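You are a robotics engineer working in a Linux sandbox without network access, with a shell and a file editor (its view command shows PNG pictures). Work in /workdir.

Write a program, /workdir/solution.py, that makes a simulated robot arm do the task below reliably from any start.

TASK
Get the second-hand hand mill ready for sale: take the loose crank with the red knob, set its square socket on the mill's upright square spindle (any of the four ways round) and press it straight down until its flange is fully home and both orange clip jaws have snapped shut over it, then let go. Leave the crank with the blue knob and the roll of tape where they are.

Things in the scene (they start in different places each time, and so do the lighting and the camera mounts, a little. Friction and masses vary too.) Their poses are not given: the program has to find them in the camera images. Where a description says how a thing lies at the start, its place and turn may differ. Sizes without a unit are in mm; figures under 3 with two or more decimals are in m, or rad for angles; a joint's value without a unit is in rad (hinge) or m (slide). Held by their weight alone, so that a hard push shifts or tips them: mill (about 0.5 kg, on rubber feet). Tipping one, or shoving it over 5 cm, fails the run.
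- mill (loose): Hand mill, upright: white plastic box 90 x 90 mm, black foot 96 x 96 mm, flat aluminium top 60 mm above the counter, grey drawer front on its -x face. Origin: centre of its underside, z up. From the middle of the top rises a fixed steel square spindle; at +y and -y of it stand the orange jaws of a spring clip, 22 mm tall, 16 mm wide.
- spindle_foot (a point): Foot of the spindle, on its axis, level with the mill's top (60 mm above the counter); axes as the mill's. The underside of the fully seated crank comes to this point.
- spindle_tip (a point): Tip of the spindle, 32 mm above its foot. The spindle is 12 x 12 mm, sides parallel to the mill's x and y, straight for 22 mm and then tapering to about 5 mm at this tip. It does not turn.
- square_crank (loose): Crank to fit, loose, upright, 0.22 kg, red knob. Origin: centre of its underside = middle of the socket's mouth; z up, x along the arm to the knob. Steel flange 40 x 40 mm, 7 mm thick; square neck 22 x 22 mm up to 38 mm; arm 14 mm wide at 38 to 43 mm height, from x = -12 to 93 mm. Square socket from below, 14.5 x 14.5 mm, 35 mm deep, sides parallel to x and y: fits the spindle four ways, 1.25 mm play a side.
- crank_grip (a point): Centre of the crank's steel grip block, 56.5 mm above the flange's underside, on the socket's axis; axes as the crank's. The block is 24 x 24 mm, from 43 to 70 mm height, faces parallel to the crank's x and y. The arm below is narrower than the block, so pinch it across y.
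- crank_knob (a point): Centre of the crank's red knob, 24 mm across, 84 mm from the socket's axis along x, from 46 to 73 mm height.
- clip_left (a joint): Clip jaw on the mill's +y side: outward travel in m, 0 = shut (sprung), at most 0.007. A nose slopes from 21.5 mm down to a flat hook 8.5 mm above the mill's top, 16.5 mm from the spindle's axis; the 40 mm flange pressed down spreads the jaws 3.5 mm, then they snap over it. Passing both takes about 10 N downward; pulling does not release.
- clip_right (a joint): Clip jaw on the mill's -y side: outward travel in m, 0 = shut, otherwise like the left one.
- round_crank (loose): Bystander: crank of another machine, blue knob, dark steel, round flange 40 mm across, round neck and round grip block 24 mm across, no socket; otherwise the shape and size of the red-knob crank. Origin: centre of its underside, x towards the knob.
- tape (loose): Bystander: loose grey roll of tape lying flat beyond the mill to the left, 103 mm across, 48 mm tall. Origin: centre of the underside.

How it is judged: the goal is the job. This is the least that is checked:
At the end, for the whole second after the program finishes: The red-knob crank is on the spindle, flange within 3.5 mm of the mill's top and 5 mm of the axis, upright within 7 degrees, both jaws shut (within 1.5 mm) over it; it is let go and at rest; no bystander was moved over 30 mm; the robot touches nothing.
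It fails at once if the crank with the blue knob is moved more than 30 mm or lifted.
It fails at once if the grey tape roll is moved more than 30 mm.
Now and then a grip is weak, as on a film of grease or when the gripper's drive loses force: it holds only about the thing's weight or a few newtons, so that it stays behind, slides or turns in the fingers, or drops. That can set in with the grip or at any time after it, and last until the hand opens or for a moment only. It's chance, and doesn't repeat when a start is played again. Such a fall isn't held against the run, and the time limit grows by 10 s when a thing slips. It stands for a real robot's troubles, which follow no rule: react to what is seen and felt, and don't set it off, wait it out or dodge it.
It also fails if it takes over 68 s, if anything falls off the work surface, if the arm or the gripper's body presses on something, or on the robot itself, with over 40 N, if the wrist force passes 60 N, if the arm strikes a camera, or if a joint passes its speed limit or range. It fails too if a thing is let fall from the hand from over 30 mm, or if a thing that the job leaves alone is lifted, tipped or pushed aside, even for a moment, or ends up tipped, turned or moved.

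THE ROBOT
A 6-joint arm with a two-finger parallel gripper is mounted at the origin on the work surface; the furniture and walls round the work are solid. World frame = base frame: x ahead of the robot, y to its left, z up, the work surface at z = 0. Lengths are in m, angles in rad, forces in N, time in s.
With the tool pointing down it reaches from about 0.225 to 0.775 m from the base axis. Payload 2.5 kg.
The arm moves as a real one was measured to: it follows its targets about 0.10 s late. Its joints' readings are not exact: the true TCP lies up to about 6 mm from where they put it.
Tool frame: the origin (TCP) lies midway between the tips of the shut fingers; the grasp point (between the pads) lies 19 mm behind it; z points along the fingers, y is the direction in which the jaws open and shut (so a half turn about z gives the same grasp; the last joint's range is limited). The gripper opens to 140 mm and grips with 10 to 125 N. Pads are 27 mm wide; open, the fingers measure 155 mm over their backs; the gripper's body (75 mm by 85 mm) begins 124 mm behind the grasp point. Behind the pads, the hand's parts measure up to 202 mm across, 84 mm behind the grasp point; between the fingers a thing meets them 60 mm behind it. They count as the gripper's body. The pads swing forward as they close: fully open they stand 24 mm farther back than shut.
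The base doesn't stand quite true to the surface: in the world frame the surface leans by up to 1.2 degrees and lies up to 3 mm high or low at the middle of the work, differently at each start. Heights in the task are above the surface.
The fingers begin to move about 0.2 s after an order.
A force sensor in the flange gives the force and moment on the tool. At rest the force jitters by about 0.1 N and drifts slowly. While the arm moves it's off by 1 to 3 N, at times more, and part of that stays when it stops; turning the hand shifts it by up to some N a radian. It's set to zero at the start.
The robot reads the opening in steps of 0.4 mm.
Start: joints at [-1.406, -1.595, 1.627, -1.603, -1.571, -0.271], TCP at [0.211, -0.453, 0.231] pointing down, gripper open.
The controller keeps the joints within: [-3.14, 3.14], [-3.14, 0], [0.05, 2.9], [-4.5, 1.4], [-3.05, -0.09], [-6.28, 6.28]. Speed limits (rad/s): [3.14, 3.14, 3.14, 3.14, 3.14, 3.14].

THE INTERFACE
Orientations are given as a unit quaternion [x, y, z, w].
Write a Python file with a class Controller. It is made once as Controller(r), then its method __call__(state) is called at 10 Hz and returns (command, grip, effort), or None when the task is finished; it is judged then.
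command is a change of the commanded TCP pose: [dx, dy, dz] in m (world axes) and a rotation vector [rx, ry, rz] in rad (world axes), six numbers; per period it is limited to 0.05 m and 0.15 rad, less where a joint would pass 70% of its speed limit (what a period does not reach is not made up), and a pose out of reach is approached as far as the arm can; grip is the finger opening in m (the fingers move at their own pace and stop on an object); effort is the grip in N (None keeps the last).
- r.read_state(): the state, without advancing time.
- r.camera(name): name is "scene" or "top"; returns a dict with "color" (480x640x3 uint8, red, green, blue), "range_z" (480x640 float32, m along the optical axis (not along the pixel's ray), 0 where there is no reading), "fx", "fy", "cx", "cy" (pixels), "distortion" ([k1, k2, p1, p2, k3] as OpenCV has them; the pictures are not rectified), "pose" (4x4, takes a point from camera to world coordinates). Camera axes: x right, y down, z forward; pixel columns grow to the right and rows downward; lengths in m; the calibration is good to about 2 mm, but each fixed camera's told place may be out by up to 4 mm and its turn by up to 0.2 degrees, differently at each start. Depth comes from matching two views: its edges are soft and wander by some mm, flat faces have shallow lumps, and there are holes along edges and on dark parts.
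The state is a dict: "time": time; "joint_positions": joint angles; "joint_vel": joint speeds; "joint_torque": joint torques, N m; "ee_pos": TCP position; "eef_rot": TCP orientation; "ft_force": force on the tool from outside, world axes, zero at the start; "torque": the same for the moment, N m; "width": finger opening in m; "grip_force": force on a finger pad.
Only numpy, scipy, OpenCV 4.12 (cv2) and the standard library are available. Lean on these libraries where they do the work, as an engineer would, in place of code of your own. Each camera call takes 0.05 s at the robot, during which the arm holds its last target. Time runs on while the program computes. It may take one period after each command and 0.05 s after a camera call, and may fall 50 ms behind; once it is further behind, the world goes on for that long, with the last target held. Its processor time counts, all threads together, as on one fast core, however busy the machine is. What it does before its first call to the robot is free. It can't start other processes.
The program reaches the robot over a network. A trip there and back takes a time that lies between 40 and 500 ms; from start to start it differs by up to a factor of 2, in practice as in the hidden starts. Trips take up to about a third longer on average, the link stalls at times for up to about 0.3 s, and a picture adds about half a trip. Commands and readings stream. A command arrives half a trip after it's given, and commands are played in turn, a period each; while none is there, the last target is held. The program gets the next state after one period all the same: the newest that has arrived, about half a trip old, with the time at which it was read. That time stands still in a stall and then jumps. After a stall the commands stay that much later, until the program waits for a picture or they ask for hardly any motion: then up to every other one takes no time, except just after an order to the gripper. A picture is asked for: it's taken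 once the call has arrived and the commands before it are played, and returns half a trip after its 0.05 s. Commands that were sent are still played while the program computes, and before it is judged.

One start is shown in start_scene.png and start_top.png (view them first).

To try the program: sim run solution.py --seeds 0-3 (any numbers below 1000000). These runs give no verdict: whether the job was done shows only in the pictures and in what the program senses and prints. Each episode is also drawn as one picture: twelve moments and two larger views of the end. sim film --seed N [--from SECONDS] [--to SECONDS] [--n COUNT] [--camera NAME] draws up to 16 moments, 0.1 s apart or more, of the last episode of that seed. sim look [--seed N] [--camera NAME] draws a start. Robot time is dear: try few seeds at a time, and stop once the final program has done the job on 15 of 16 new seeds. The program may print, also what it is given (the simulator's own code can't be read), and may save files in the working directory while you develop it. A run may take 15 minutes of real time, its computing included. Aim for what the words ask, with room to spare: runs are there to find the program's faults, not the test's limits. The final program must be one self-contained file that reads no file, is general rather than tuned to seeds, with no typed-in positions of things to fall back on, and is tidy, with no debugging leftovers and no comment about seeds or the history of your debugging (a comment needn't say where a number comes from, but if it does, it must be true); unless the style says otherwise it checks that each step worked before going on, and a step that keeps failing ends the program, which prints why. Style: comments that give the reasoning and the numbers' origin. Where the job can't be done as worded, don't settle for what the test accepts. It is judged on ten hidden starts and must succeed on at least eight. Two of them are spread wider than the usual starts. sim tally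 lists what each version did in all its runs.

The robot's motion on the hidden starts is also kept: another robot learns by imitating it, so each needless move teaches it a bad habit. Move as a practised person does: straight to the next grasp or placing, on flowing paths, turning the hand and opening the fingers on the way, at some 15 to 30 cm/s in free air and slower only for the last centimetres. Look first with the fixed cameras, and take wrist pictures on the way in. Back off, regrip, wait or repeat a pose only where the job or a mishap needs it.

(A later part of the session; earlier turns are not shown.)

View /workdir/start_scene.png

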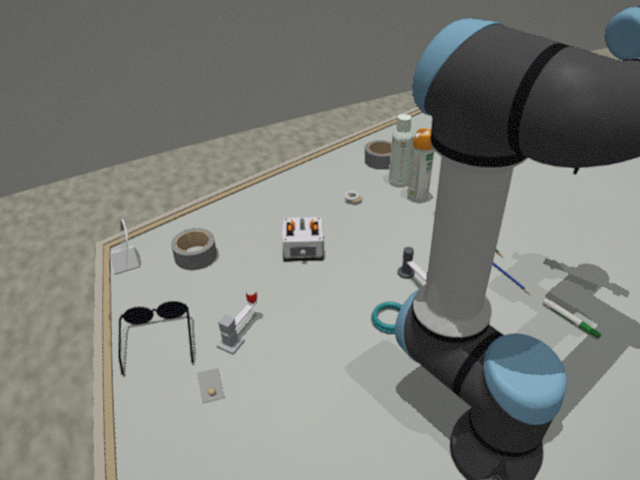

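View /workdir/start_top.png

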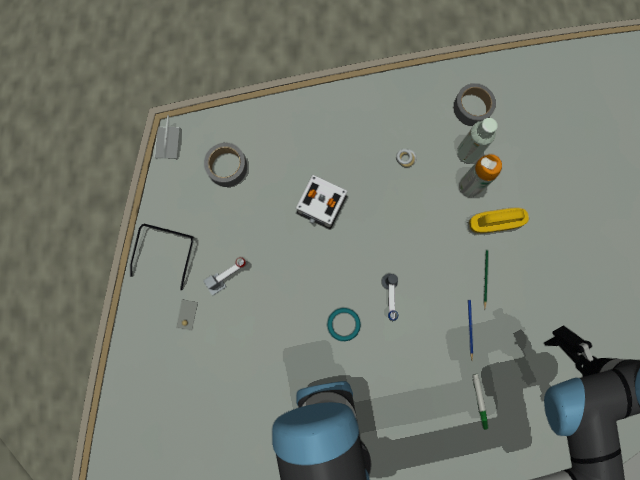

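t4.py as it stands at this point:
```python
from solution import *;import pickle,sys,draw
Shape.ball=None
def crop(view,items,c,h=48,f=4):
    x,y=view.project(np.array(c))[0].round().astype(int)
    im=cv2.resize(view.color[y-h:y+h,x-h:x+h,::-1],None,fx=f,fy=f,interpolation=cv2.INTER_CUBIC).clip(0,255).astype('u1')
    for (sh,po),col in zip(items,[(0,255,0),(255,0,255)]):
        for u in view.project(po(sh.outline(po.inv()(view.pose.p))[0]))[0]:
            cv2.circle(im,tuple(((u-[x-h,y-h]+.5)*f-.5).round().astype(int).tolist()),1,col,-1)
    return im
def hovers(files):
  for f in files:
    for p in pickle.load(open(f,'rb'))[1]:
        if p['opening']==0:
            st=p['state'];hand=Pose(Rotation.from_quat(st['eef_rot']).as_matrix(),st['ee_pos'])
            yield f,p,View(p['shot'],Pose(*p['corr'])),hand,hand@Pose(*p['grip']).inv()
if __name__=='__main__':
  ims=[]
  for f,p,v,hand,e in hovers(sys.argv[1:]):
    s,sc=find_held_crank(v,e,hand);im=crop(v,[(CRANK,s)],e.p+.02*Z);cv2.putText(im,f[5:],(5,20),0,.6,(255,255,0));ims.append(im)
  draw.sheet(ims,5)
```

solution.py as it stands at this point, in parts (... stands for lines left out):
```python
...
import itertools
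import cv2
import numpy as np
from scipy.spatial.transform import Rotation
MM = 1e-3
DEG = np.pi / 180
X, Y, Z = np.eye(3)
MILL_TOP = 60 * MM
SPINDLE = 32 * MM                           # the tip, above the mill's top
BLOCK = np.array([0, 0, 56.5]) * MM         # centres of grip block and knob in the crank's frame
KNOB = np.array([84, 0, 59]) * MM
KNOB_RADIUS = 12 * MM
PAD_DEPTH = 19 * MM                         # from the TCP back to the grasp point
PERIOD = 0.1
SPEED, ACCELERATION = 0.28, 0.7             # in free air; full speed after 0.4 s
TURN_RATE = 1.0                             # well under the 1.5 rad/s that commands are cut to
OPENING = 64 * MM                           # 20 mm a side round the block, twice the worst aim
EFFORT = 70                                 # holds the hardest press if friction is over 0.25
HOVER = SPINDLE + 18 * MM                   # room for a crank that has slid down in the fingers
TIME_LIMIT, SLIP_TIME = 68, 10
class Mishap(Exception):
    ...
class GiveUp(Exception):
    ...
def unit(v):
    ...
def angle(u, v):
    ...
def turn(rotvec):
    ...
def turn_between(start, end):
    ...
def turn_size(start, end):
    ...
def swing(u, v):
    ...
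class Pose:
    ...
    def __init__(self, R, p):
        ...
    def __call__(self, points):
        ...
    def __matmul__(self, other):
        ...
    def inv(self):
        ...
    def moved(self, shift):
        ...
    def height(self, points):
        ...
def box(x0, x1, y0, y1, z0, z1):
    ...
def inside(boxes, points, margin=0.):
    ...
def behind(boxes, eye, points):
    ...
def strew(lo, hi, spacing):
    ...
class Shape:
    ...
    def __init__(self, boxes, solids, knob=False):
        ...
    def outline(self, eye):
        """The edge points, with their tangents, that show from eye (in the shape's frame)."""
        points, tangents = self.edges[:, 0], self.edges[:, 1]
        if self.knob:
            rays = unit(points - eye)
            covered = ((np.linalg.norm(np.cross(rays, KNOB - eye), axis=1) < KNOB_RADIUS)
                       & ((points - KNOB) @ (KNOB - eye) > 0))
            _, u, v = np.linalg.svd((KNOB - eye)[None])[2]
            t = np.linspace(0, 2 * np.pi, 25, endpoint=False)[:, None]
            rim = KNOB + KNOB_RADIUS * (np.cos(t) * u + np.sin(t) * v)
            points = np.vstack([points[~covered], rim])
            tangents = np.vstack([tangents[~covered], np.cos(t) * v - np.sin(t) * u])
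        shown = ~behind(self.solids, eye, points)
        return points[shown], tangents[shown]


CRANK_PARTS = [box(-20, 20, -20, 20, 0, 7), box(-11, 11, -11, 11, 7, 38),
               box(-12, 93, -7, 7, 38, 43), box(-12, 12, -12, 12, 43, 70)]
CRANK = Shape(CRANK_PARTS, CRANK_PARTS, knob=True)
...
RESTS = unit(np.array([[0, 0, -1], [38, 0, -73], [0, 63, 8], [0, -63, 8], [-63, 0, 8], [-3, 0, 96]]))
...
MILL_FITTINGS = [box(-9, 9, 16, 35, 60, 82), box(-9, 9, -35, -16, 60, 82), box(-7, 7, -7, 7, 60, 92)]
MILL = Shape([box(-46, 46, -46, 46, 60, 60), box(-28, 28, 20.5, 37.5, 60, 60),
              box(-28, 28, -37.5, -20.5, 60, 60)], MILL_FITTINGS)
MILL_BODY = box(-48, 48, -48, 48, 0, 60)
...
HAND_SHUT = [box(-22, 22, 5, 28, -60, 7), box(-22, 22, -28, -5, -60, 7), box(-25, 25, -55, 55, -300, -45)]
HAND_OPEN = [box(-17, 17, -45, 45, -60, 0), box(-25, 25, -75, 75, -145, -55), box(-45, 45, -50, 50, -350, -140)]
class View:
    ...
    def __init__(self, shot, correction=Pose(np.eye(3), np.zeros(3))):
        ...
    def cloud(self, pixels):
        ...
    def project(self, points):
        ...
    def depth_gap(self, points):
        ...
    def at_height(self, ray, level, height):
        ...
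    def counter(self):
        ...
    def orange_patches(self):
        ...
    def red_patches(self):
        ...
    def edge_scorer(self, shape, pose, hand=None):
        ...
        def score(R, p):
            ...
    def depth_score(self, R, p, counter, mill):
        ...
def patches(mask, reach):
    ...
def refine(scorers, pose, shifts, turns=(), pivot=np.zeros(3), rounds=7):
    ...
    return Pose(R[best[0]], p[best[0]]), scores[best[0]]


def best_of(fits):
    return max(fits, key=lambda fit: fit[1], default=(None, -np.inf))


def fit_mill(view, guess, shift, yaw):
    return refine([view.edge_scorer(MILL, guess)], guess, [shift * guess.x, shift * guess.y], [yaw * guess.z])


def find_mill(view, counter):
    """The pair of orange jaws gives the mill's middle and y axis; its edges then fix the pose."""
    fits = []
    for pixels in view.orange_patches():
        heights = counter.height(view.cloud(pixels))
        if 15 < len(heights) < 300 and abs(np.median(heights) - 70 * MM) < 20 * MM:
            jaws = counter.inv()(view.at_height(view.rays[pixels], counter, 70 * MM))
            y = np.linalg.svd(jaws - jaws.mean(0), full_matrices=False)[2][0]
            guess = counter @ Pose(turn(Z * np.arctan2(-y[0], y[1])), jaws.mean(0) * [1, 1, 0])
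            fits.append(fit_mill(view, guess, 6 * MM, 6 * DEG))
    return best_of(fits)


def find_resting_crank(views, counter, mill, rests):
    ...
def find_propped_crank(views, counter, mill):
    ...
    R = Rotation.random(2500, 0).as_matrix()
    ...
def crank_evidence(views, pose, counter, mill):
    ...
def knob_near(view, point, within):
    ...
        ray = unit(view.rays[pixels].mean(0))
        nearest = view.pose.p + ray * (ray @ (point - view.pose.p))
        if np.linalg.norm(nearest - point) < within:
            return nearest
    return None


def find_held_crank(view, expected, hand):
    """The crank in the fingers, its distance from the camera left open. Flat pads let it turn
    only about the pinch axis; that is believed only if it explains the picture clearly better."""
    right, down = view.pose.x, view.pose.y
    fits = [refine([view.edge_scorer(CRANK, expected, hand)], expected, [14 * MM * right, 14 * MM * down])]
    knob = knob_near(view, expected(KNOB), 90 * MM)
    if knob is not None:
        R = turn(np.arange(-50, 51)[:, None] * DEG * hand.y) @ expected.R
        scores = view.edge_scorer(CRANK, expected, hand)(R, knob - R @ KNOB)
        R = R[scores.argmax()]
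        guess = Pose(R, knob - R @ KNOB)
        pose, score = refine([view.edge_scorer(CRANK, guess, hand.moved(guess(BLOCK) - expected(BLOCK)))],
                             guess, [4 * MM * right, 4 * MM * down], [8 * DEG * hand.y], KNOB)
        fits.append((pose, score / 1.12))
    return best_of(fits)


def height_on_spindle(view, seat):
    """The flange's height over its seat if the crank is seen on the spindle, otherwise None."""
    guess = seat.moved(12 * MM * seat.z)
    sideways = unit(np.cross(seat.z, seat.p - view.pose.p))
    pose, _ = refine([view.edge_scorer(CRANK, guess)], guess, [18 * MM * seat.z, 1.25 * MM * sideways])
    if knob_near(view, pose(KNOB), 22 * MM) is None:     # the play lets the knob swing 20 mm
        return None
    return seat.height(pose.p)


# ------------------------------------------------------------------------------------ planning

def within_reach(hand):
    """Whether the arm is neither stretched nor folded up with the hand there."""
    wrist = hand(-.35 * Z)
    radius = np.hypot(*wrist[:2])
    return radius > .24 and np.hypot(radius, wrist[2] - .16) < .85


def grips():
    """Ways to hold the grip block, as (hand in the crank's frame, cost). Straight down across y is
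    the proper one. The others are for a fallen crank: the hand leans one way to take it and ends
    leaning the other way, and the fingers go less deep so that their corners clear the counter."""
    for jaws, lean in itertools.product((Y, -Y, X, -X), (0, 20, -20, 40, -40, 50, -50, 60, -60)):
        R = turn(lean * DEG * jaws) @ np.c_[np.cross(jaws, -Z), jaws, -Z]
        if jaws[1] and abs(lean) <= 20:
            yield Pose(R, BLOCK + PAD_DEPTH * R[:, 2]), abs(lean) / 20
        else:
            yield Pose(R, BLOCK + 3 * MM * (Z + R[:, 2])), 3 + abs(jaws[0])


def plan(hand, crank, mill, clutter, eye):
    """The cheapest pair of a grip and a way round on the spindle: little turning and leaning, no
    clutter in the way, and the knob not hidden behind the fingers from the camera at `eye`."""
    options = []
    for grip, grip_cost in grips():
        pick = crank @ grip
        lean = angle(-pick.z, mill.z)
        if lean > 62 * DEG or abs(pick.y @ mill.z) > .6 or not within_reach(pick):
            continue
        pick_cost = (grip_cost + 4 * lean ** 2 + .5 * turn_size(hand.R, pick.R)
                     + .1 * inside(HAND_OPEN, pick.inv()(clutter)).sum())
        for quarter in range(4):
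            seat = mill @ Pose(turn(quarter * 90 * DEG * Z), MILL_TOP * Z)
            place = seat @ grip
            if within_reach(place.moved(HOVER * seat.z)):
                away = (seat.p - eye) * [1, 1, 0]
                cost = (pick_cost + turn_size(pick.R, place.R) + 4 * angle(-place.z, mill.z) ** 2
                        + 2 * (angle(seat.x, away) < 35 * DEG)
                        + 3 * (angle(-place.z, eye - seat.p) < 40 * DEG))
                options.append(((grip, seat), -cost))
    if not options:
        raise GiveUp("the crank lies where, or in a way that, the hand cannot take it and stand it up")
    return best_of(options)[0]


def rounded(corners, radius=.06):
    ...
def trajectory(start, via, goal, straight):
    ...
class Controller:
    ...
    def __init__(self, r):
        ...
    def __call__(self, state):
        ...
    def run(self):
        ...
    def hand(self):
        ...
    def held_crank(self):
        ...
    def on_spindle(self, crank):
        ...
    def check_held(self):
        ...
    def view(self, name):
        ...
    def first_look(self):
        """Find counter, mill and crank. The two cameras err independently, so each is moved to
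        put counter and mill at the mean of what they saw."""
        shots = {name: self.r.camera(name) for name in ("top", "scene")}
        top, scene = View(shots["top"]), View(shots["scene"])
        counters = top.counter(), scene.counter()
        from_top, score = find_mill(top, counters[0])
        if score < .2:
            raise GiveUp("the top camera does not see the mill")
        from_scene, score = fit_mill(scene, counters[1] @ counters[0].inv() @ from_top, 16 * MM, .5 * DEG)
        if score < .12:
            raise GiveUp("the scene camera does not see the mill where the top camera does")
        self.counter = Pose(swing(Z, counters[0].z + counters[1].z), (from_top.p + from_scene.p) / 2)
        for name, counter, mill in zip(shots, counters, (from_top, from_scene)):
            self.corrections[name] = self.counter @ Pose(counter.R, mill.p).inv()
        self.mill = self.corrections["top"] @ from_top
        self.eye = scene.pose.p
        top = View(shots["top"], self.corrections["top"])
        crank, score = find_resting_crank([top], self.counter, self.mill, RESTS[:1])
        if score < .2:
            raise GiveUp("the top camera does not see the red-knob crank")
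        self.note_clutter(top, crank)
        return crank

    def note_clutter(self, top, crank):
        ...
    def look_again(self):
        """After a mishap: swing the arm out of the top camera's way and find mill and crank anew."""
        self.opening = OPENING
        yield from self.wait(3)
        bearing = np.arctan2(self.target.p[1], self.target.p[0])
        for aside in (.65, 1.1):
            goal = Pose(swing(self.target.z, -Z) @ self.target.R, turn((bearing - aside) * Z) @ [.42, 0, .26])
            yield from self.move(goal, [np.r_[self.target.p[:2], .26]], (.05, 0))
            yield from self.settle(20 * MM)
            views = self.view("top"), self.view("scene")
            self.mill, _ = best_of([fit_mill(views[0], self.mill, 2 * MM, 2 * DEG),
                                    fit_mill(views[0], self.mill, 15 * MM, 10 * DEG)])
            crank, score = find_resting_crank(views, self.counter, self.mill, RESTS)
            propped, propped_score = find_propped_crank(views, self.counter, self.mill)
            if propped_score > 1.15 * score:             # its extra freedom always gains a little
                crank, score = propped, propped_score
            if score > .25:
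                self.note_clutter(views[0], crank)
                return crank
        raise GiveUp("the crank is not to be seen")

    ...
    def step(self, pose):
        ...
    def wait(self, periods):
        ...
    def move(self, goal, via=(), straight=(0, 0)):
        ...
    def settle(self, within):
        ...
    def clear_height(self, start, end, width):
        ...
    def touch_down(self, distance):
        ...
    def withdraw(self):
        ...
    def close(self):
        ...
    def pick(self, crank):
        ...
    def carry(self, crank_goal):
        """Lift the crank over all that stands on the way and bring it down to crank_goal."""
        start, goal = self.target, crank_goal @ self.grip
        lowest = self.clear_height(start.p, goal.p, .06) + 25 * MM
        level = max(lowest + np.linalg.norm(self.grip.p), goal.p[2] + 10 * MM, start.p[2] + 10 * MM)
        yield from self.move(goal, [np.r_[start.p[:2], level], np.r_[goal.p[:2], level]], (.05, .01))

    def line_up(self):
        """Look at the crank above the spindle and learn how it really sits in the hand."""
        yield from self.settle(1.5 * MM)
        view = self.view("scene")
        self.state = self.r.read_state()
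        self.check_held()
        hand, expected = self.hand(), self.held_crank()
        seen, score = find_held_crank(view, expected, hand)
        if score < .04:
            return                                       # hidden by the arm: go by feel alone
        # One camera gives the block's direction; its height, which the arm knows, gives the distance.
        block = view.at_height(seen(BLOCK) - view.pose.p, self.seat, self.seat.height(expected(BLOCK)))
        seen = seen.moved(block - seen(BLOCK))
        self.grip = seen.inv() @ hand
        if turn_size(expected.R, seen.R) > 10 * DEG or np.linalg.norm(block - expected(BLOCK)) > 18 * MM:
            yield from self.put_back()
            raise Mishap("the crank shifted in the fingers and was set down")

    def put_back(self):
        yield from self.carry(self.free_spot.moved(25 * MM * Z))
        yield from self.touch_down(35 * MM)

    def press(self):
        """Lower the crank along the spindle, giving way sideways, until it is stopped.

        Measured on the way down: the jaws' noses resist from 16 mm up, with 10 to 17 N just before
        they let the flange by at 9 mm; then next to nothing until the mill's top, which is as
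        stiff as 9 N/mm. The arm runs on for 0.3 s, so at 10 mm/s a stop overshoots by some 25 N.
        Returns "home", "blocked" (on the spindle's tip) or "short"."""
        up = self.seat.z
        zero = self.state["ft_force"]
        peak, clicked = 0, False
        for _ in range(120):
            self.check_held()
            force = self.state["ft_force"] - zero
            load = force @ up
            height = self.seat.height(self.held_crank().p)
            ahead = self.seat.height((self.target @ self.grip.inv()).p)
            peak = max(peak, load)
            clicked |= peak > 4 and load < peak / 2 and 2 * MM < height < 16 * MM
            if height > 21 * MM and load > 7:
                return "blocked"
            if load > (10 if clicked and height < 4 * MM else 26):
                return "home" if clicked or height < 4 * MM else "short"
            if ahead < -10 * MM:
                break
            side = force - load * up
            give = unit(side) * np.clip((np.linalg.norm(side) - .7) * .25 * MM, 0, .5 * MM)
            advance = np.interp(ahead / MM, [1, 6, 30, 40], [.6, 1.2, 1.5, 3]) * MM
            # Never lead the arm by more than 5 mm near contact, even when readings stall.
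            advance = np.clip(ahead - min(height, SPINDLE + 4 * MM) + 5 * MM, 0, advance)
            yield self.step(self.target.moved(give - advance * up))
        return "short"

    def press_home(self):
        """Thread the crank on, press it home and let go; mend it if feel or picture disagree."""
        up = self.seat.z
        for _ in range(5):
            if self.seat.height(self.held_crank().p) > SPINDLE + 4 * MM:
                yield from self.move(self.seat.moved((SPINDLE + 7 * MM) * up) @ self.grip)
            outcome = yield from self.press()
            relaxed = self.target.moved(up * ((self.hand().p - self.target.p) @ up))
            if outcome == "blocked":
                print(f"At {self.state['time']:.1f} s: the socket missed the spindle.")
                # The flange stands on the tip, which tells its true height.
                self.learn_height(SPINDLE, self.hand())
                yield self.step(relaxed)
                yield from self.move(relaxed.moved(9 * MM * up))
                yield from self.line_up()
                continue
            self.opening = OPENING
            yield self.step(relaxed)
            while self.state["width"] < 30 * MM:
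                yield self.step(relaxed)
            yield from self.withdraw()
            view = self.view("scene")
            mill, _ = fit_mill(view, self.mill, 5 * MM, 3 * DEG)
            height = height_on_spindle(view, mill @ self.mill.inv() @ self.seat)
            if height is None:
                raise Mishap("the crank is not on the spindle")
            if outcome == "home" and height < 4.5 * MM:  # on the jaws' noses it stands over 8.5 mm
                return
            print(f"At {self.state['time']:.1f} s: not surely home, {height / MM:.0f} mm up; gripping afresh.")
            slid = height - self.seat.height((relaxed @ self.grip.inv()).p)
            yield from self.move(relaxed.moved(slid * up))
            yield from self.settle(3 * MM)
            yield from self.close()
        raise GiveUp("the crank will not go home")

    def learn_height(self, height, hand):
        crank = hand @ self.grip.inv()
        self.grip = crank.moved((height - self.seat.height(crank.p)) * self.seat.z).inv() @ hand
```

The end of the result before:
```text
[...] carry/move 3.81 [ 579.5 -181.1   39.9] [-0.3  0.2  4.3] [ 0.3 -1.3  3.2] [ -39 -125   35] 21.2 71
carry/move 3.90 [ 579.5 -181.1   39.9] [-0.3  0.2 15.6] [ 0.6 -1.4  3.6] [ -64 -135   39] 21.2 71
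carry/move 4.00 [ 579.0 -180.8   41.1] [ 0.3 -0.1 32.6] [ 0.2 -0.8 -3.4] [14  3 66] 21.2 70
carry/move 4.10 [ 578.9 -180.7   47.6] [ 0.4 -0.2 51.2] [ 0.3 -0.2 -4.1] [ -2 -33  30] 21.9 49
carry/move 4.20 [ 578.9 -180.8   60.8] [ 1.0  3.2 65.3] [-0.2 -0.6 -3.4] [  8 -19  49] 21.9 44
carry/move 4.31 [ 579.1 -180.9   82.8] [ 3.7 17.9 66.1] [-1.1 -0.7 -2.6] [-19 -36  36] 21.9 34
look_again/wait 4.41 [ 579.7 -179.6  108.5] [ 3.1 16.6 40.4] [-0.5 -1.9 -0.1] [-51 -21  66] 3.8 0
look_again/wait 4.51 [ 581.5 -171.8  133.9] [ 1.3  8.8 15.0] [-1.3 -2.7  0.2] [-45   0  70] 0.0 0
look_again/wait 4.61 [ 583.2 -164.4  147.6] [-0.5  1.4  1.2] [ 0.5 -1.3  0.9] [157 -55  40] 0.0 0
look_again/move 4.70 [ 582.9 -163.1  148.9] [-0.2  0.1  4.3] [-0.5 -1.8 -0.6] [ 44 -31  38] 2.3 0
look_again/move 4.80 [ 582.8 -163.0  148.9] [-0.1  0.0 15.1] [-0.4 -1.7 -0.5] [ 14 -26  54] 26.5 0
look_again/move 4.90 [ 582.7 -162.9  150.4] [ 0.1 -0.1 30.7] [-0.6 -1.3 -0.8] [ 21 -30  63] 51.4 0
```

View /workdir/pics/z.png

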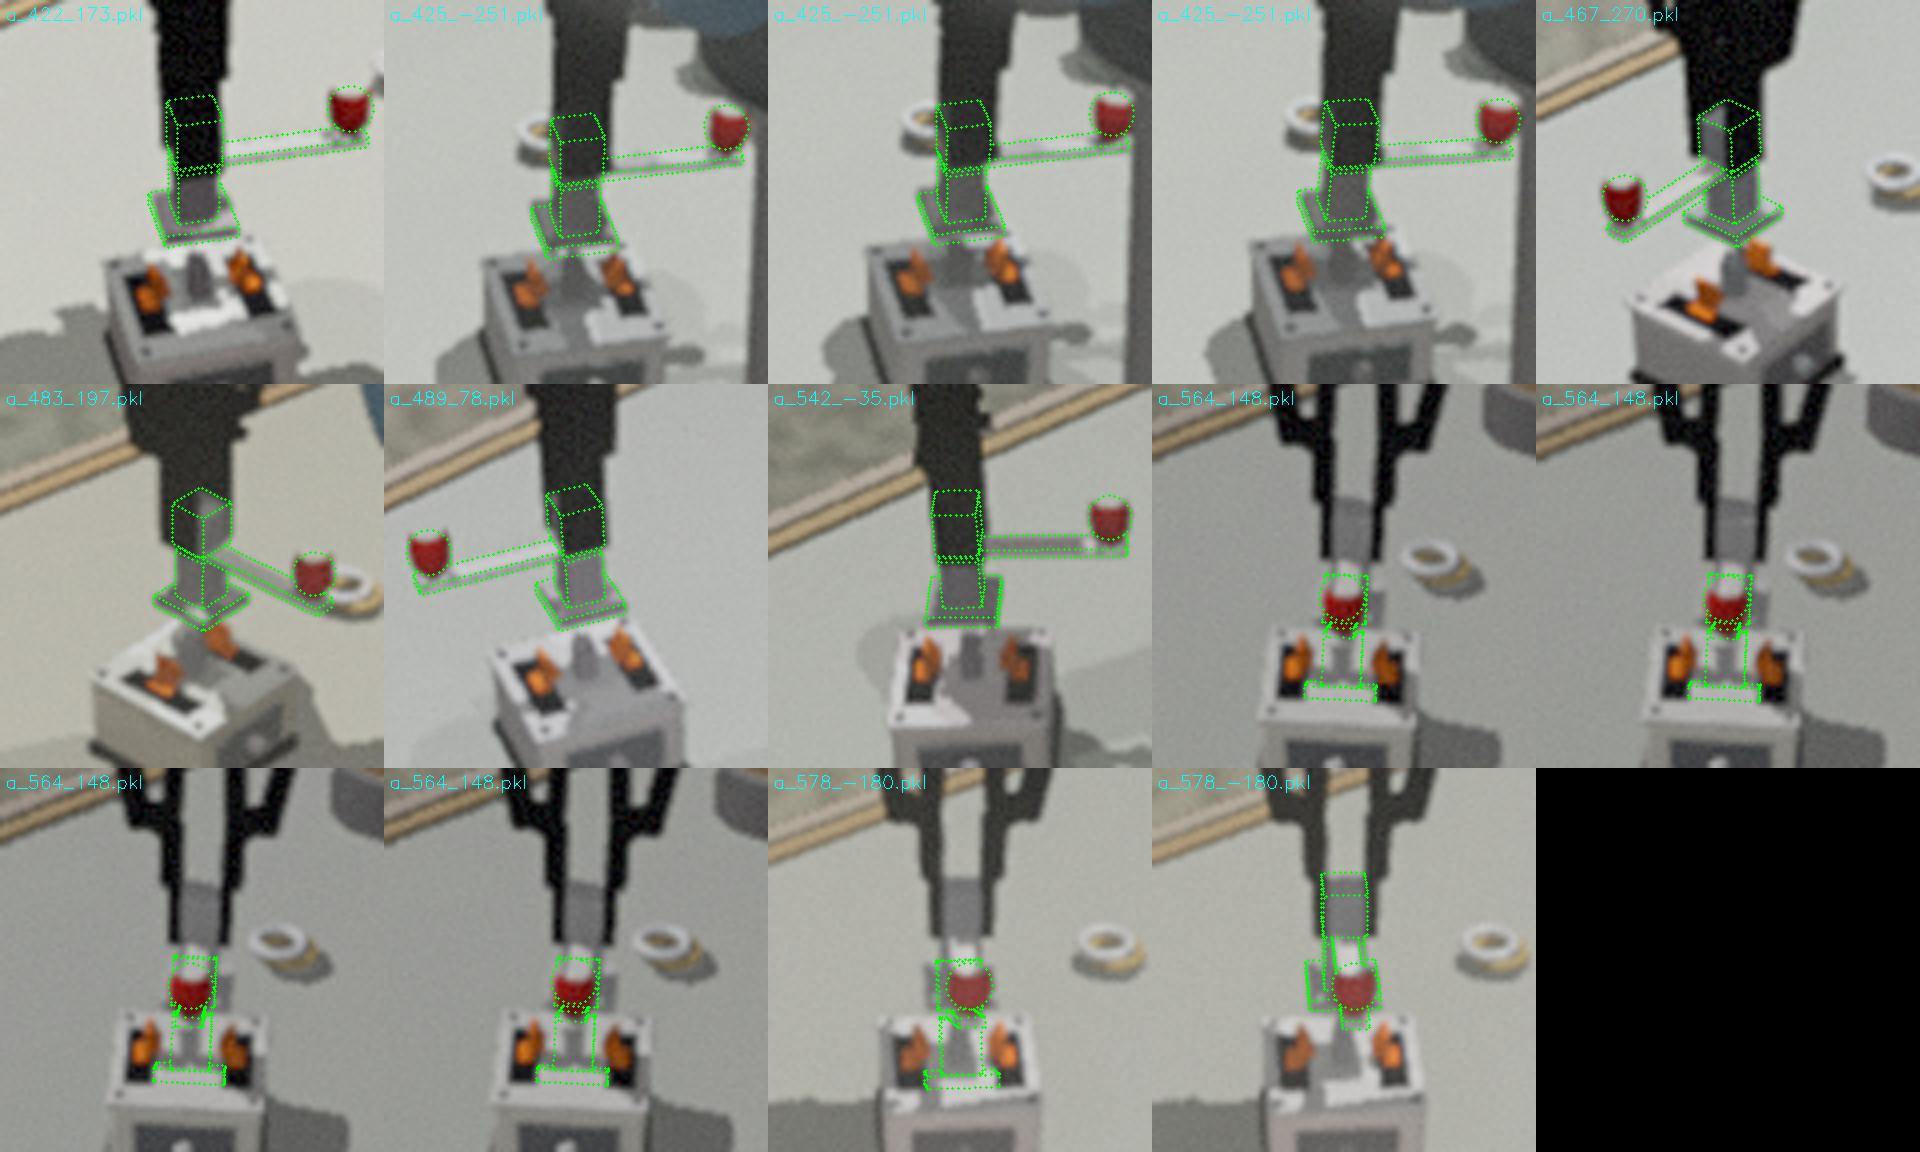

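```bash
cd /workdir; cat > gf.py <<'E'
import pickle,sys,itertools
for f in sys.argv[1:]:
    log=pickle.load(open(f,'rb'))[0];o=[];last=-9
    for t,s,c in log:
        if abs(s['grip_force']-last)>1.5: last=s['grip_force'];o.append('%.1f %s %.1f/%.0f'%(s['time'],t[:5],s['width']*1e3,last))
    print(f,' | '.join(o[1:]))
E
python3 gf.py data/a_*
cat > t5.py <<'E'
from t4 import *
np.set_printoptions(suppress=True,precision=1);ims=[]
for f,p,v,hand,e in hovers(sys.argv[1:]):
    a,sa=refine([v.edge_scorer(CRANK,e,hand)],e,[.014*v.pose.x,.014*v.pose.y])
    h2=hand.moved(a.p-e.p)
    b,sb=refine([v.edge_scorer(CRANK,a,h2)],a,[.003*v.pose.x,.003*v.pose.y],[.1*hand.y])
    c,sc=refine([v.edge_scorer(CRANK,a,h2)],a,[.003*v.pose.x,.003*v.pose.y],[.1*hand.y,.05*Z],rounds=12)
    seat=Pose(*p['seat']);m=Pose(*p['mill'])
    b=b.moved(v.at_height(b.p-v.pose.p,seat,seat.height(e.p))-b.p)
    eye=b.inv()(v.pose.p);d=eye*[1,1,0];d=d/abs(d).max()
    side=unit(np.cross(d,Z))
    pts=np.array([d*.011+side*s*MM+Z*z*MM for s in(-4,-2,0,2,4) for z in range(8,34,2)]);pts[:,:2]*=.011/abs(pts[:,:2]).max(1)[:,None]
    g=v.depth_gap(b(pts)[None]);gm=v.depth_gap(m(strew(*box(-38,-15,-18,18,60,60),.003))[None])
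    print(f,'%.3f %.3f %.3f'%(sa,sb,sc),turn_between(e.R,b.R)@e.R/DEG,turn_between(e.R,c.R)@e.R/DEG,(b.p-e.p)*1e3,'gap %.1f mill %.1f'%(np.nanmedian(g)*1e3,np.nanmedian(gm)*1e3))
    v.color=cv2.applyColorMap(np.clip((v.depth-v.project(e.p)[1])*2000+128,0,255).astype('u1'),cv2.COLORMAP_TURBO).astype('f4');ims.append(crop(v,[(CRANK,b)],e.p+.02*Z))
draw.sheet(ims[:5],5)
E
python3 t5.py data/a_*
```

View /workdir/pics/z.png

```text
data/a_422_173.pkl 4.6 carry 21.5/70 | 10.2 press 24.2/21 | 10.3 press 48.0/0
data/a_425_-251.pkl 3.3 carry 21.2/70 | 3.6 carry 23.4/10 | 3.7 carry 23.4/8 | 3.8 look_ 8.3/0 | 10.4 carry 21.2/70 | 12.3 line_ 22.3/51 | 12.4 line_ 20.8/76 | 13.6 press 20.8/79 | 13.9 press 20.8/76 | 19.0 press 20.8/78 | 19.4 press 41.2/0
data/a_467_270.pkl 5.1 carry 21.2/70 | 11.2 press 22.3/48 | 11.3 press 45.7/0
data/a_483_197.pkl 4.8 carry 21.9/50 | 4.9 carry 21.2/70 | 10.8 press 23.4/19 | 10.8 press 47.6/0
data/a_489_78.pkl 4.4 carry 21.2/70 | 10.0 press 24.9/0
data/a_542_-35.pkl 3.8 carry 21.5/70 | 9.8 press 43.8/0
data/a_564_148.pkl 4.3 carry 21.2/71 | 10.1 look_ 25.3/0 | 17.7 carry 21.2/72 | 23.5 look_ 25.3/0 | 30.9 carry 21.2/72 | 36.7 look_ 25.3/0 | 44.2 carry 21.2/72 | 50.0 wait 25.3/0
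data/a_578_-180.pkl 3.8 carry 21.2/71 | 4.1 carry 21.9/49 | 4.2 carry 21.9/44 | 4.3 carry 21.9/34 | 4.4 look_ 3.8/0 | 11.5 carry 21.2/71 | 17.7 look_ 26.8/0 | 25.4 carry 21.2/72 | 31.5 press 26.8/0
data/a_422_173.pkl 0.117 0.133 0.137 [-0.   2.6  0. ] [ 0.1 -0.5 -4.8] [ 3.6  0.1 -0. ] gap -1.3 mill -15.1
data/a_425_-251.pkl 0.111 0.119 0.121 [ 0.   3.9 -0. ] [ 0.1  1.4 -3.5] [-0.4  4.3  0.1] gap 4.0 mill -12.6
data/a_425_-251.pkl 0.112 0.122 0.122 [-0.   4.3 -0. ] [ 0.   3.1 -1.3] [ 9.9 -4.1  0. ] gap -1.0 mill -20.6
data/a_425_-251.pkl 0.095 0.108 0.109 [-0.   4.2 -0. ] [ 0.   2.8 -2.1] [3.8 0.5 0. ] gap 3.2 mill -19.1
data/a_467_270.pkl 0.137 0.138 0.140 [-0.   0.5  0. ] [ 0.   0.8 -1.4] [ 3.8 -3.  -0. ] gap 2.4 mill -1.3
data/a_483_197.pkl 0.125 0.125 0.126 [-0.   0.4 -0. ] [-0.   0.5 -0.9] [-0.9 -4.2  0. ] gap -3.1 mill 2.8
data/a_489_78.pkl 0.119 0.119 0.119 [0.  0.1 0. ] [ 0.  -0.5  1.4] [ 3.1 -1.4 -0. ] gap 0.6 mill -19.8
data/a_542_-35.pkl 0.126 0.127 0.129 [-0.   0.9 -0. ] [-0.  -0.  -2.3] [ 1.2  0.8 -0. ] gap 1.3 mill -14.4
data/a_564_148.pkl 0.138 0.140 0.141 [-0.  -1.6 -0. ] [ 0.  -1.6 -0.5] [-4.5 -0.4 -0. ] gap -50.7 mill -19.1
data/a_564_148.pkl 0.132 0.133 0.134 [ 0.   1.3 -0. ] [ 0.   0.8 -1.9] [-3.3 -0.7 -0. ] gap -50.7 mill -13.4
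data/a_564_148.pkl 0.135 0.135 0.136 [0.  0.9 0. ] [ 0.   1.  -0.5] [-3.  -0.9 -0. ] gap -39.3 mill -22.4
data/a_564_148.pkl 0.134 0.134 0.136 [0.  0.7 0. ] [ 0.   0.5 -0.9] [-3.1 -1.  -0. ] gap -43.1 mill -19.5
data/a_578_-180.pkl 0.119 0.120 0.123 [-0.   0.6  0. ] [-0.  3. -2.] [ 3.7 -0.8 -0.1] gap -39.1 mill -12.6
data/a_578_-180.pkl 0.119 0.121 0.124 [0.  1.9 0. ] [-0.   2.1 -1.8] [ 1.   0.1 -0. ] gap -66.5 mill -6.0
```

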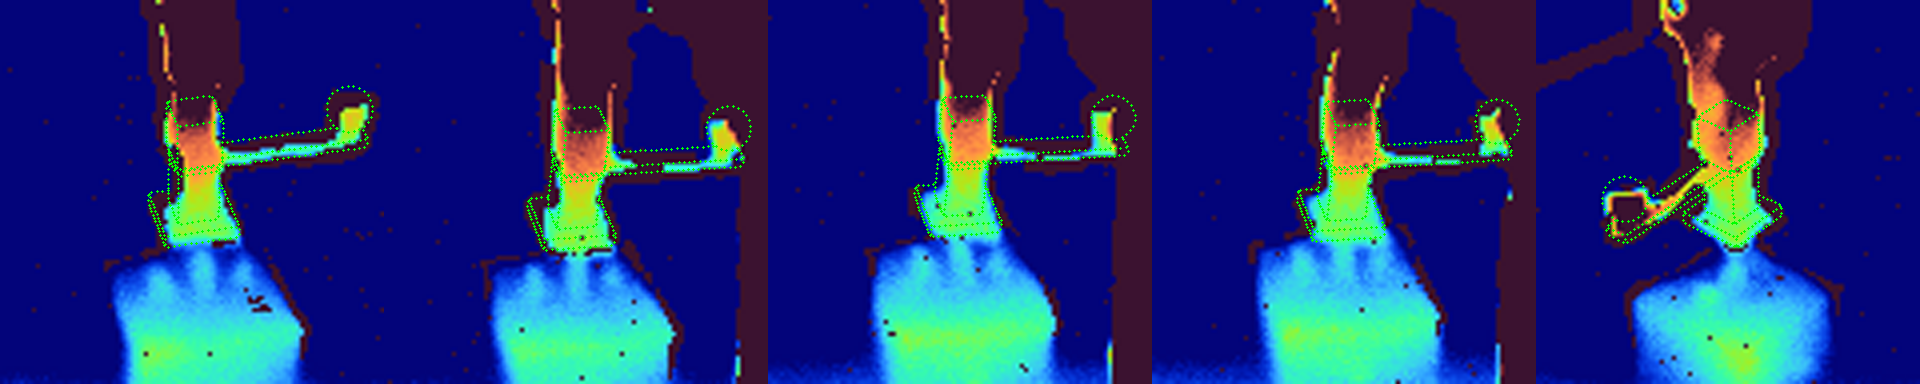

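```bash
cd /workdir; cat > ed.py <<'E'
def edit(*pairs):
    s=open('solution.py').read()
    for a,b in pairs:
        if isinstance(a,tuple):
            i=s.index(a[0]);j=s.index(a[1],i) if a[1] else len(s);s=s[:i]+b+s[j:]
        else:
            assert s.count(a)==1,(s.count(a),a);s=s.replace(a,b)
    open('solution.py','w').write(s)
E
python3 - <<'E'
from ed import edit
edit((("            points = np.vstack([points[~covered], rim])","        shown = ~behind"),
'''            red = rim[:, 2] < KNOB[2] + 5 * MM           # higher up sits a steel cap
            points = np.vstack([points[~covered], rim[red]])
            tangents = np.vstack([tangents[~covered], (np.cos(t) * v - np.sin(t) * u)[red]])
'''),
(("def find_held_crank","# ------------------------------------------------------------------------------------ planning"),
'''def find_held_crank(view, expected, hand):
    """The crank in the fingers. Flat pads let it slide, and turn only about the pinch axis."""
    right, down = view.pose.x, view.pose.y
    guesses = [refine([view.edge_scorer(CRANK, expected, hand)], expected, [14 * MM * right, 14 * MM * down])[0]]
    knob = knob_near(view, expected(KNOB), 90 * MM)
    if knob is not None and knob_near(view, guesses[0](KNOB), 7 * MM) is None:
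        # The knob is elsewhere, so the crank has turned: try each turn that keeps it in the fingers.
        sight = unit(expected(BLOCK) - view.pose.p)
        for R in turn(np.arange(-48, 49, 6)[:, None] * DEG * hand.y) @ expected.R:
            guess = Pose(R, knob - R @ KNOB)
            miss = guess(BLOCK) - expected(BLOCK)
            if np.linalg.norm(np.cross(miss, sight)) < 22 * MM:
                guesses.append(guess.moved(-sight * (miss @ sight)))
    pose, score = best_of(
        refine([view.edge_scorer(CRANK, guess, hand.moved(guess(BLOCK) - expected(BLOCK)))], guess,
               [4 * MM * right, 4 * MM * down], [5 * DEG * hand.y], KNOB / 2) for guess in guesses)
    # Edges give the block's direction, and the height to which the arm lifted it gives the distance,
    # unless it slid. Depth on the neck shows that; being good to 2 mm, it counts half when small.
    ray = pose(BLOCK) - view.pose.p
    pose = pose.moved(view.at_height(ray, Pose(np.eye(3), expected(BLOCK)), 0) - pose(BLOCK))
    front = unit(pose.inv()(view.pose.p) * [1, 1, 0])
    around = front + np.linspace(-.4, .4, 5)[:, None] * np.cross(Z, front)
    neck = 11 * MM * around / abs(around).max(1)[:, None] + np.arange(8, 30, 2)[:, None, None] * MM * Z
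    gaps = view.depth_gap(pose(neck))
    gaps = gaps[(gaps > -15 * MM) & (gaps < 45 * MM)]
    if len(gaps) > 30:
        gap = np.median(gaps)
        pose = pose.moved(unit(ray) * (gap - np.clip(gap / 2, -1.5 * MM, 1.5 * MM)))
    return pose, score


def height_on_spindle(view, seat):
    """The flange's height over its seat if the crank is seen on the spindle, otherwise None.
    The socket's play lets the crank shift by 1.25 mm and turn by 14 degrees, 20 mm at the knob."""
    guess = seat.moved(12 * MM * seat.z)
    sideways = unit(np.cross(seat.z, seat.p - view.pose.p))
    pose, _ = refine([view.edge_scorer(CRANK, guess)], guess,
                     [16 * MM * seat.z, 1.25 * MM * sideways], [10 * DEG * seat.z])
    knob_hidden = view.depth_gap(pose(KNOB)[None, None])[0, 0] < -.2
    if not knob_hidden and knob_near(view, pose(KNOB), 20 * MM) is None:
        return None
    return seat.height(pose.p)


'''),
('''def fit_mill(view, guess, shift, yaw):
    return refine([view.edge_scorer(MILL, guess)], guess, [shift * guess.x, shift * guess.y], [yaw * guess.z])''',
'''def fit_mill(views, guess, shift, yaw):
    return refine([view.edge_scorer(MILL, guess) for view in views], guess,
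                  [shift * guess.x, shift * guess.y], [yaw * guess.z])'''),
("fit_mill(view, guess, 6","fit_mill([view], guess, 6"),("fit_mill(scene,","fit_mill([scene],"),
("fit_mill(views[0], self.mill, 2 ","fit_mill(views, self.mill, 2 "),("fit_mill(views[0], self.mill, 15","fit_mill(views, self.mill, 15"),
("fit_mill(view, self.mill","fit_mill([view], self.mill"),
('''clutter in the way, and the knob not hidden behind the fingers from the camera at `eye`."""''',
 '''clutter in the way, and a side view for the camera at `eye`, since end on the knob hides the
    flange or the fingers hide the knob."""'''),
("away = (seat.p - eye) * [1, 1, 0]","end_on = abs(seat.x @ unit((seat.p - eye) * [1, 1, 0])) > np.cos(32 * DEG)"),
('''                        + 2 * (angle(seat.x, away) < 35 * DEG)
                        + 3 *''','''                        + 2 * end_on + 3 *'''),
(("    def line_up","    def put_back"),
'''    def line_up(self):
        """Look at the crank above the spindle and learn how it really sits in the hand. If it has
        turned but is held firmly again, the hand rights it; otherwise it needs a fresh grip."""
        for may_right in (True, False):
            yield from self.settle(1.5 * MM)
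            view = self.view("scene")
            self.state = self.r.read_state()
            self.check_held()
            hand, expected = self.hand(), self.held_crank()
            seen, score = find_held_crank(view, expected, hand)
            if score < .04:
                return                                   # hidden by the arm: go by feel alone
            self.grip = seen.inv() @ hand
            if turn_size(expected.R, seen.R) < 7 * DEG:
                return
            upright = self.seat.moved(HOVER * self.seat.z) @ self.grip
            if not (may_right and self.state["grip_force"] > .85 * EFFORT and within_reach(upright)):
                break
            yield from self.move(upright)
        yield from self.put_back()
        raise Mishap("the crank turned in the fingers and was set down")

'''),
("np.interp(ahead / MM, [1, 6, 30, 40], [.6, 1.2, 1.5, 3]) * MM","np.interp(ahead / MM, [2, 6, 20], [.6, 1.2, 1.5]) * MM"),
(("            # Never lead the arm","            yield self.step(self.target.moved(give"),
'''            # Limiting the lead over the arm limits the force even when the readings stall.
            lead = np.interp(height / MM, [3, 8], [3, 4]) * MM
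            advance = np.clip(ahead - height + lead, 0, advance)
'''),
("            if load > (10 if clicked and height < 4 * MM else 26):","            if load > (24 if height > 4 * MM else 10 if clicked else 18):"),
("range(120)","range(150)"),
('''                yield from self.move(self.seat.moved((SPINDLE + 7 * MM) * up) @ self.grip)''','''                yield from self.move(self.seat.moved((SPINDLE + 5 * MM) * up) @ self.grip)'''),
('''                self.learn_height(SPINDLE, self.hand())
''','''                crank = self.held_crank()
                self.grip = crank.moved((SPINDLE - self.seat.height(crank.p)) * up).inv() @ self.hand()
'''),
(("\n    def learn_height",None),""),
("relaxed.moved(9 * MM * up)","relaxed.moved(12 * MM * up)"),
)
E
python3 t5.py data/a_4* data/a_542*
cat > t6.py <<'E'
from t4 import *
import time
np.set_printoptions(suppress=True,precision=1);ims=[]
for f,p,v,hand,e in hovers(sys.argv[1:]):
    t=time.process_time();s,sc=find_held_crank(v,e,hand);print(f,(s.p-e.p)*1e3,turn_between(e.R,s.R)@e.R/DEG,round(time.process_time()-t,2))
for f in sys.argv[1:]:
    p=pickle.load(open(f,'rb'))[1][-1]
    if not p['opening']: continue
    v=View(p['shot'],Pose(*p['corr']));m0=Pose(*p['mill']);m,sc=fit_mill([v],m0,.005,3*DEG);seat=Pose(*p['seat'])
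    h=height_on_spindle(v,m@m0.inv()@seat)
    print(f,(m.p-m0.p)*1e3,h,height_on_spindle(v,seat));ims.append(crop(v,[(CRANK,seat)],seat.p+.02*Z))
draw.sheet(ims,4)
E
OMP_NUM_THREADS=1 python3 t6.py data/a_*
```

View /workdir/pics/z.png

```text
data/a_422_173.pkl 0.118 0.133 0.138 [-0.   2.9  0. ] [ 0.1 -0.6 -4.9] [ 3.7  0.  -0. ] gap -1.5 mill -15.1
data/a_425_-251.pkl 0.107 0.116 0.117 [-0.   4.1 -0. ] [ 0.1  2.2 -2.6] [-0.6  4.4  0.1] gap 4.2 mill -12.6
data/a_425_-251.pkl 0.110 0.121 0.122 [ 0.   4.1 -0. ] [ 0.1  2.2 -2.9] [ 9.7 -4.   0. ] gap -0.6 mill -20.6
data/a_425_-251.pkl 0.095 0.107 0.108 [0.  4.3 0. ] [ 0.1  2.1 -2.8] [3.8 0.4 0. ] gap 3.0 mill -19.1
data/a_467_270.pkl 0.137 0.138 0.140 [0.  0.3 0. ] [ 0.   0.7 -1.3] [ 3.8 -3.1 -0. ] gap 2.4 mill -1.3
data/a_483_197.pkl 0.123 0.124 0.124 [-0.   0.2  0. ] [-0.   0.2 -0.3] [-1.2 -4.1  0. ] gap -3.1 mill 2.8
data/a_489_78.pkl 0.118 0.118 0.119 [ 0.  -0.1  0. ] [ 0.  -0.6  1.5] [ 3.  -1.4 -0. ] gap 0.6 mill -19.8
data/a_542_-35.pkl 0.125 0.126 0.128 [-0.   0.9 -0. ] [-0.   0.2 -1.9] [ 1.4  0.6 -0. ] gap 1.0 mill -14.4
data/a_422_173.pkl [3.4 0.2 0.4] [-0.   2.6  0. ] 0.04
data/a_425_-251.pkl [ 1.4  3.  -1.4] [-0.   4.2  0. ] 0.04
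data/a_425_-251.pkl [ 9.8 -4.1  0.5] [ 0.   4.1 -0. ] 0.04
data/a_425_-251.pkl [ 5.2 -0.6 -1. ] [-0.   4.1  0. ] 0.04
data/a_467_270.pkl [ 4.7 -3.5 -0.6] [ 0.   0.2 -0. ] 0.04
data/a_483_197.pkl [-2.7 -3.3  1.3] [0.  0.2 0. ] 0.04
data/a_489_78.pkl [ 3.7 -1.7 -0.4] [0. 0. 0.] 0.04
data/a_542_-35.pkl [ 1.6  0.5 -0.2] [-0.   0.6 -0. ] 0.04
data/a_564_148.pkl [-4.7 -0.4  0. ] [-0.  -1.6 -0. ] 0.03
data/a_564_148.pkl [-4.2 -0.2  0. ] [-0.   0.2  0. ] 0.03
data/a_564_148.pkl [-3.2 -0.9  0. ] [-0.   0.3 -0. ] 0.03
data/a_564_148.pkl [-4.4 -0.1 -0. ] [-0.  -0.1  0. ] 0.03
data/a_578_-180.pkl [ 3.6 -0.6  0. ] [-0.  -0.3 -0. ] 0.03
data/a_578_-180.pkl [-0.6  1.2  0.1] [ 0.  -1.7  0. ] 0.03
data/a_422_173.pkl [ 0.6 -0.5 -0. ] 3.021693665498355e-06 0.0006209680323885952
data/a_425_-251.pkl [ 0.8 -0.7 -0. ] 0.0008975195085738294 0.0016981189993347707
data/a_467_270.pkl [ 0.6 -0.4 -0. ] -0.0004843154628832805 0.00018345361187016945
data/a_483_197.pkl [-0.  -0.6  0. ] 8.601237534142986e-06 0.0002788163110058242
data/a_489_78.pkl [ 2.2 -0.9 -0. ] -0.0012385416775023005 0.0006443225050601811
data/a_542_-35.pkl [ 0.8 -0.6 -0. ] -0.0013595329466740244 -0.0005727768713869335
data/a_578_-180.pkl [ 0.8  0.1 -0. ] -0.0015387477129552229 -0.00101649763589861
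```

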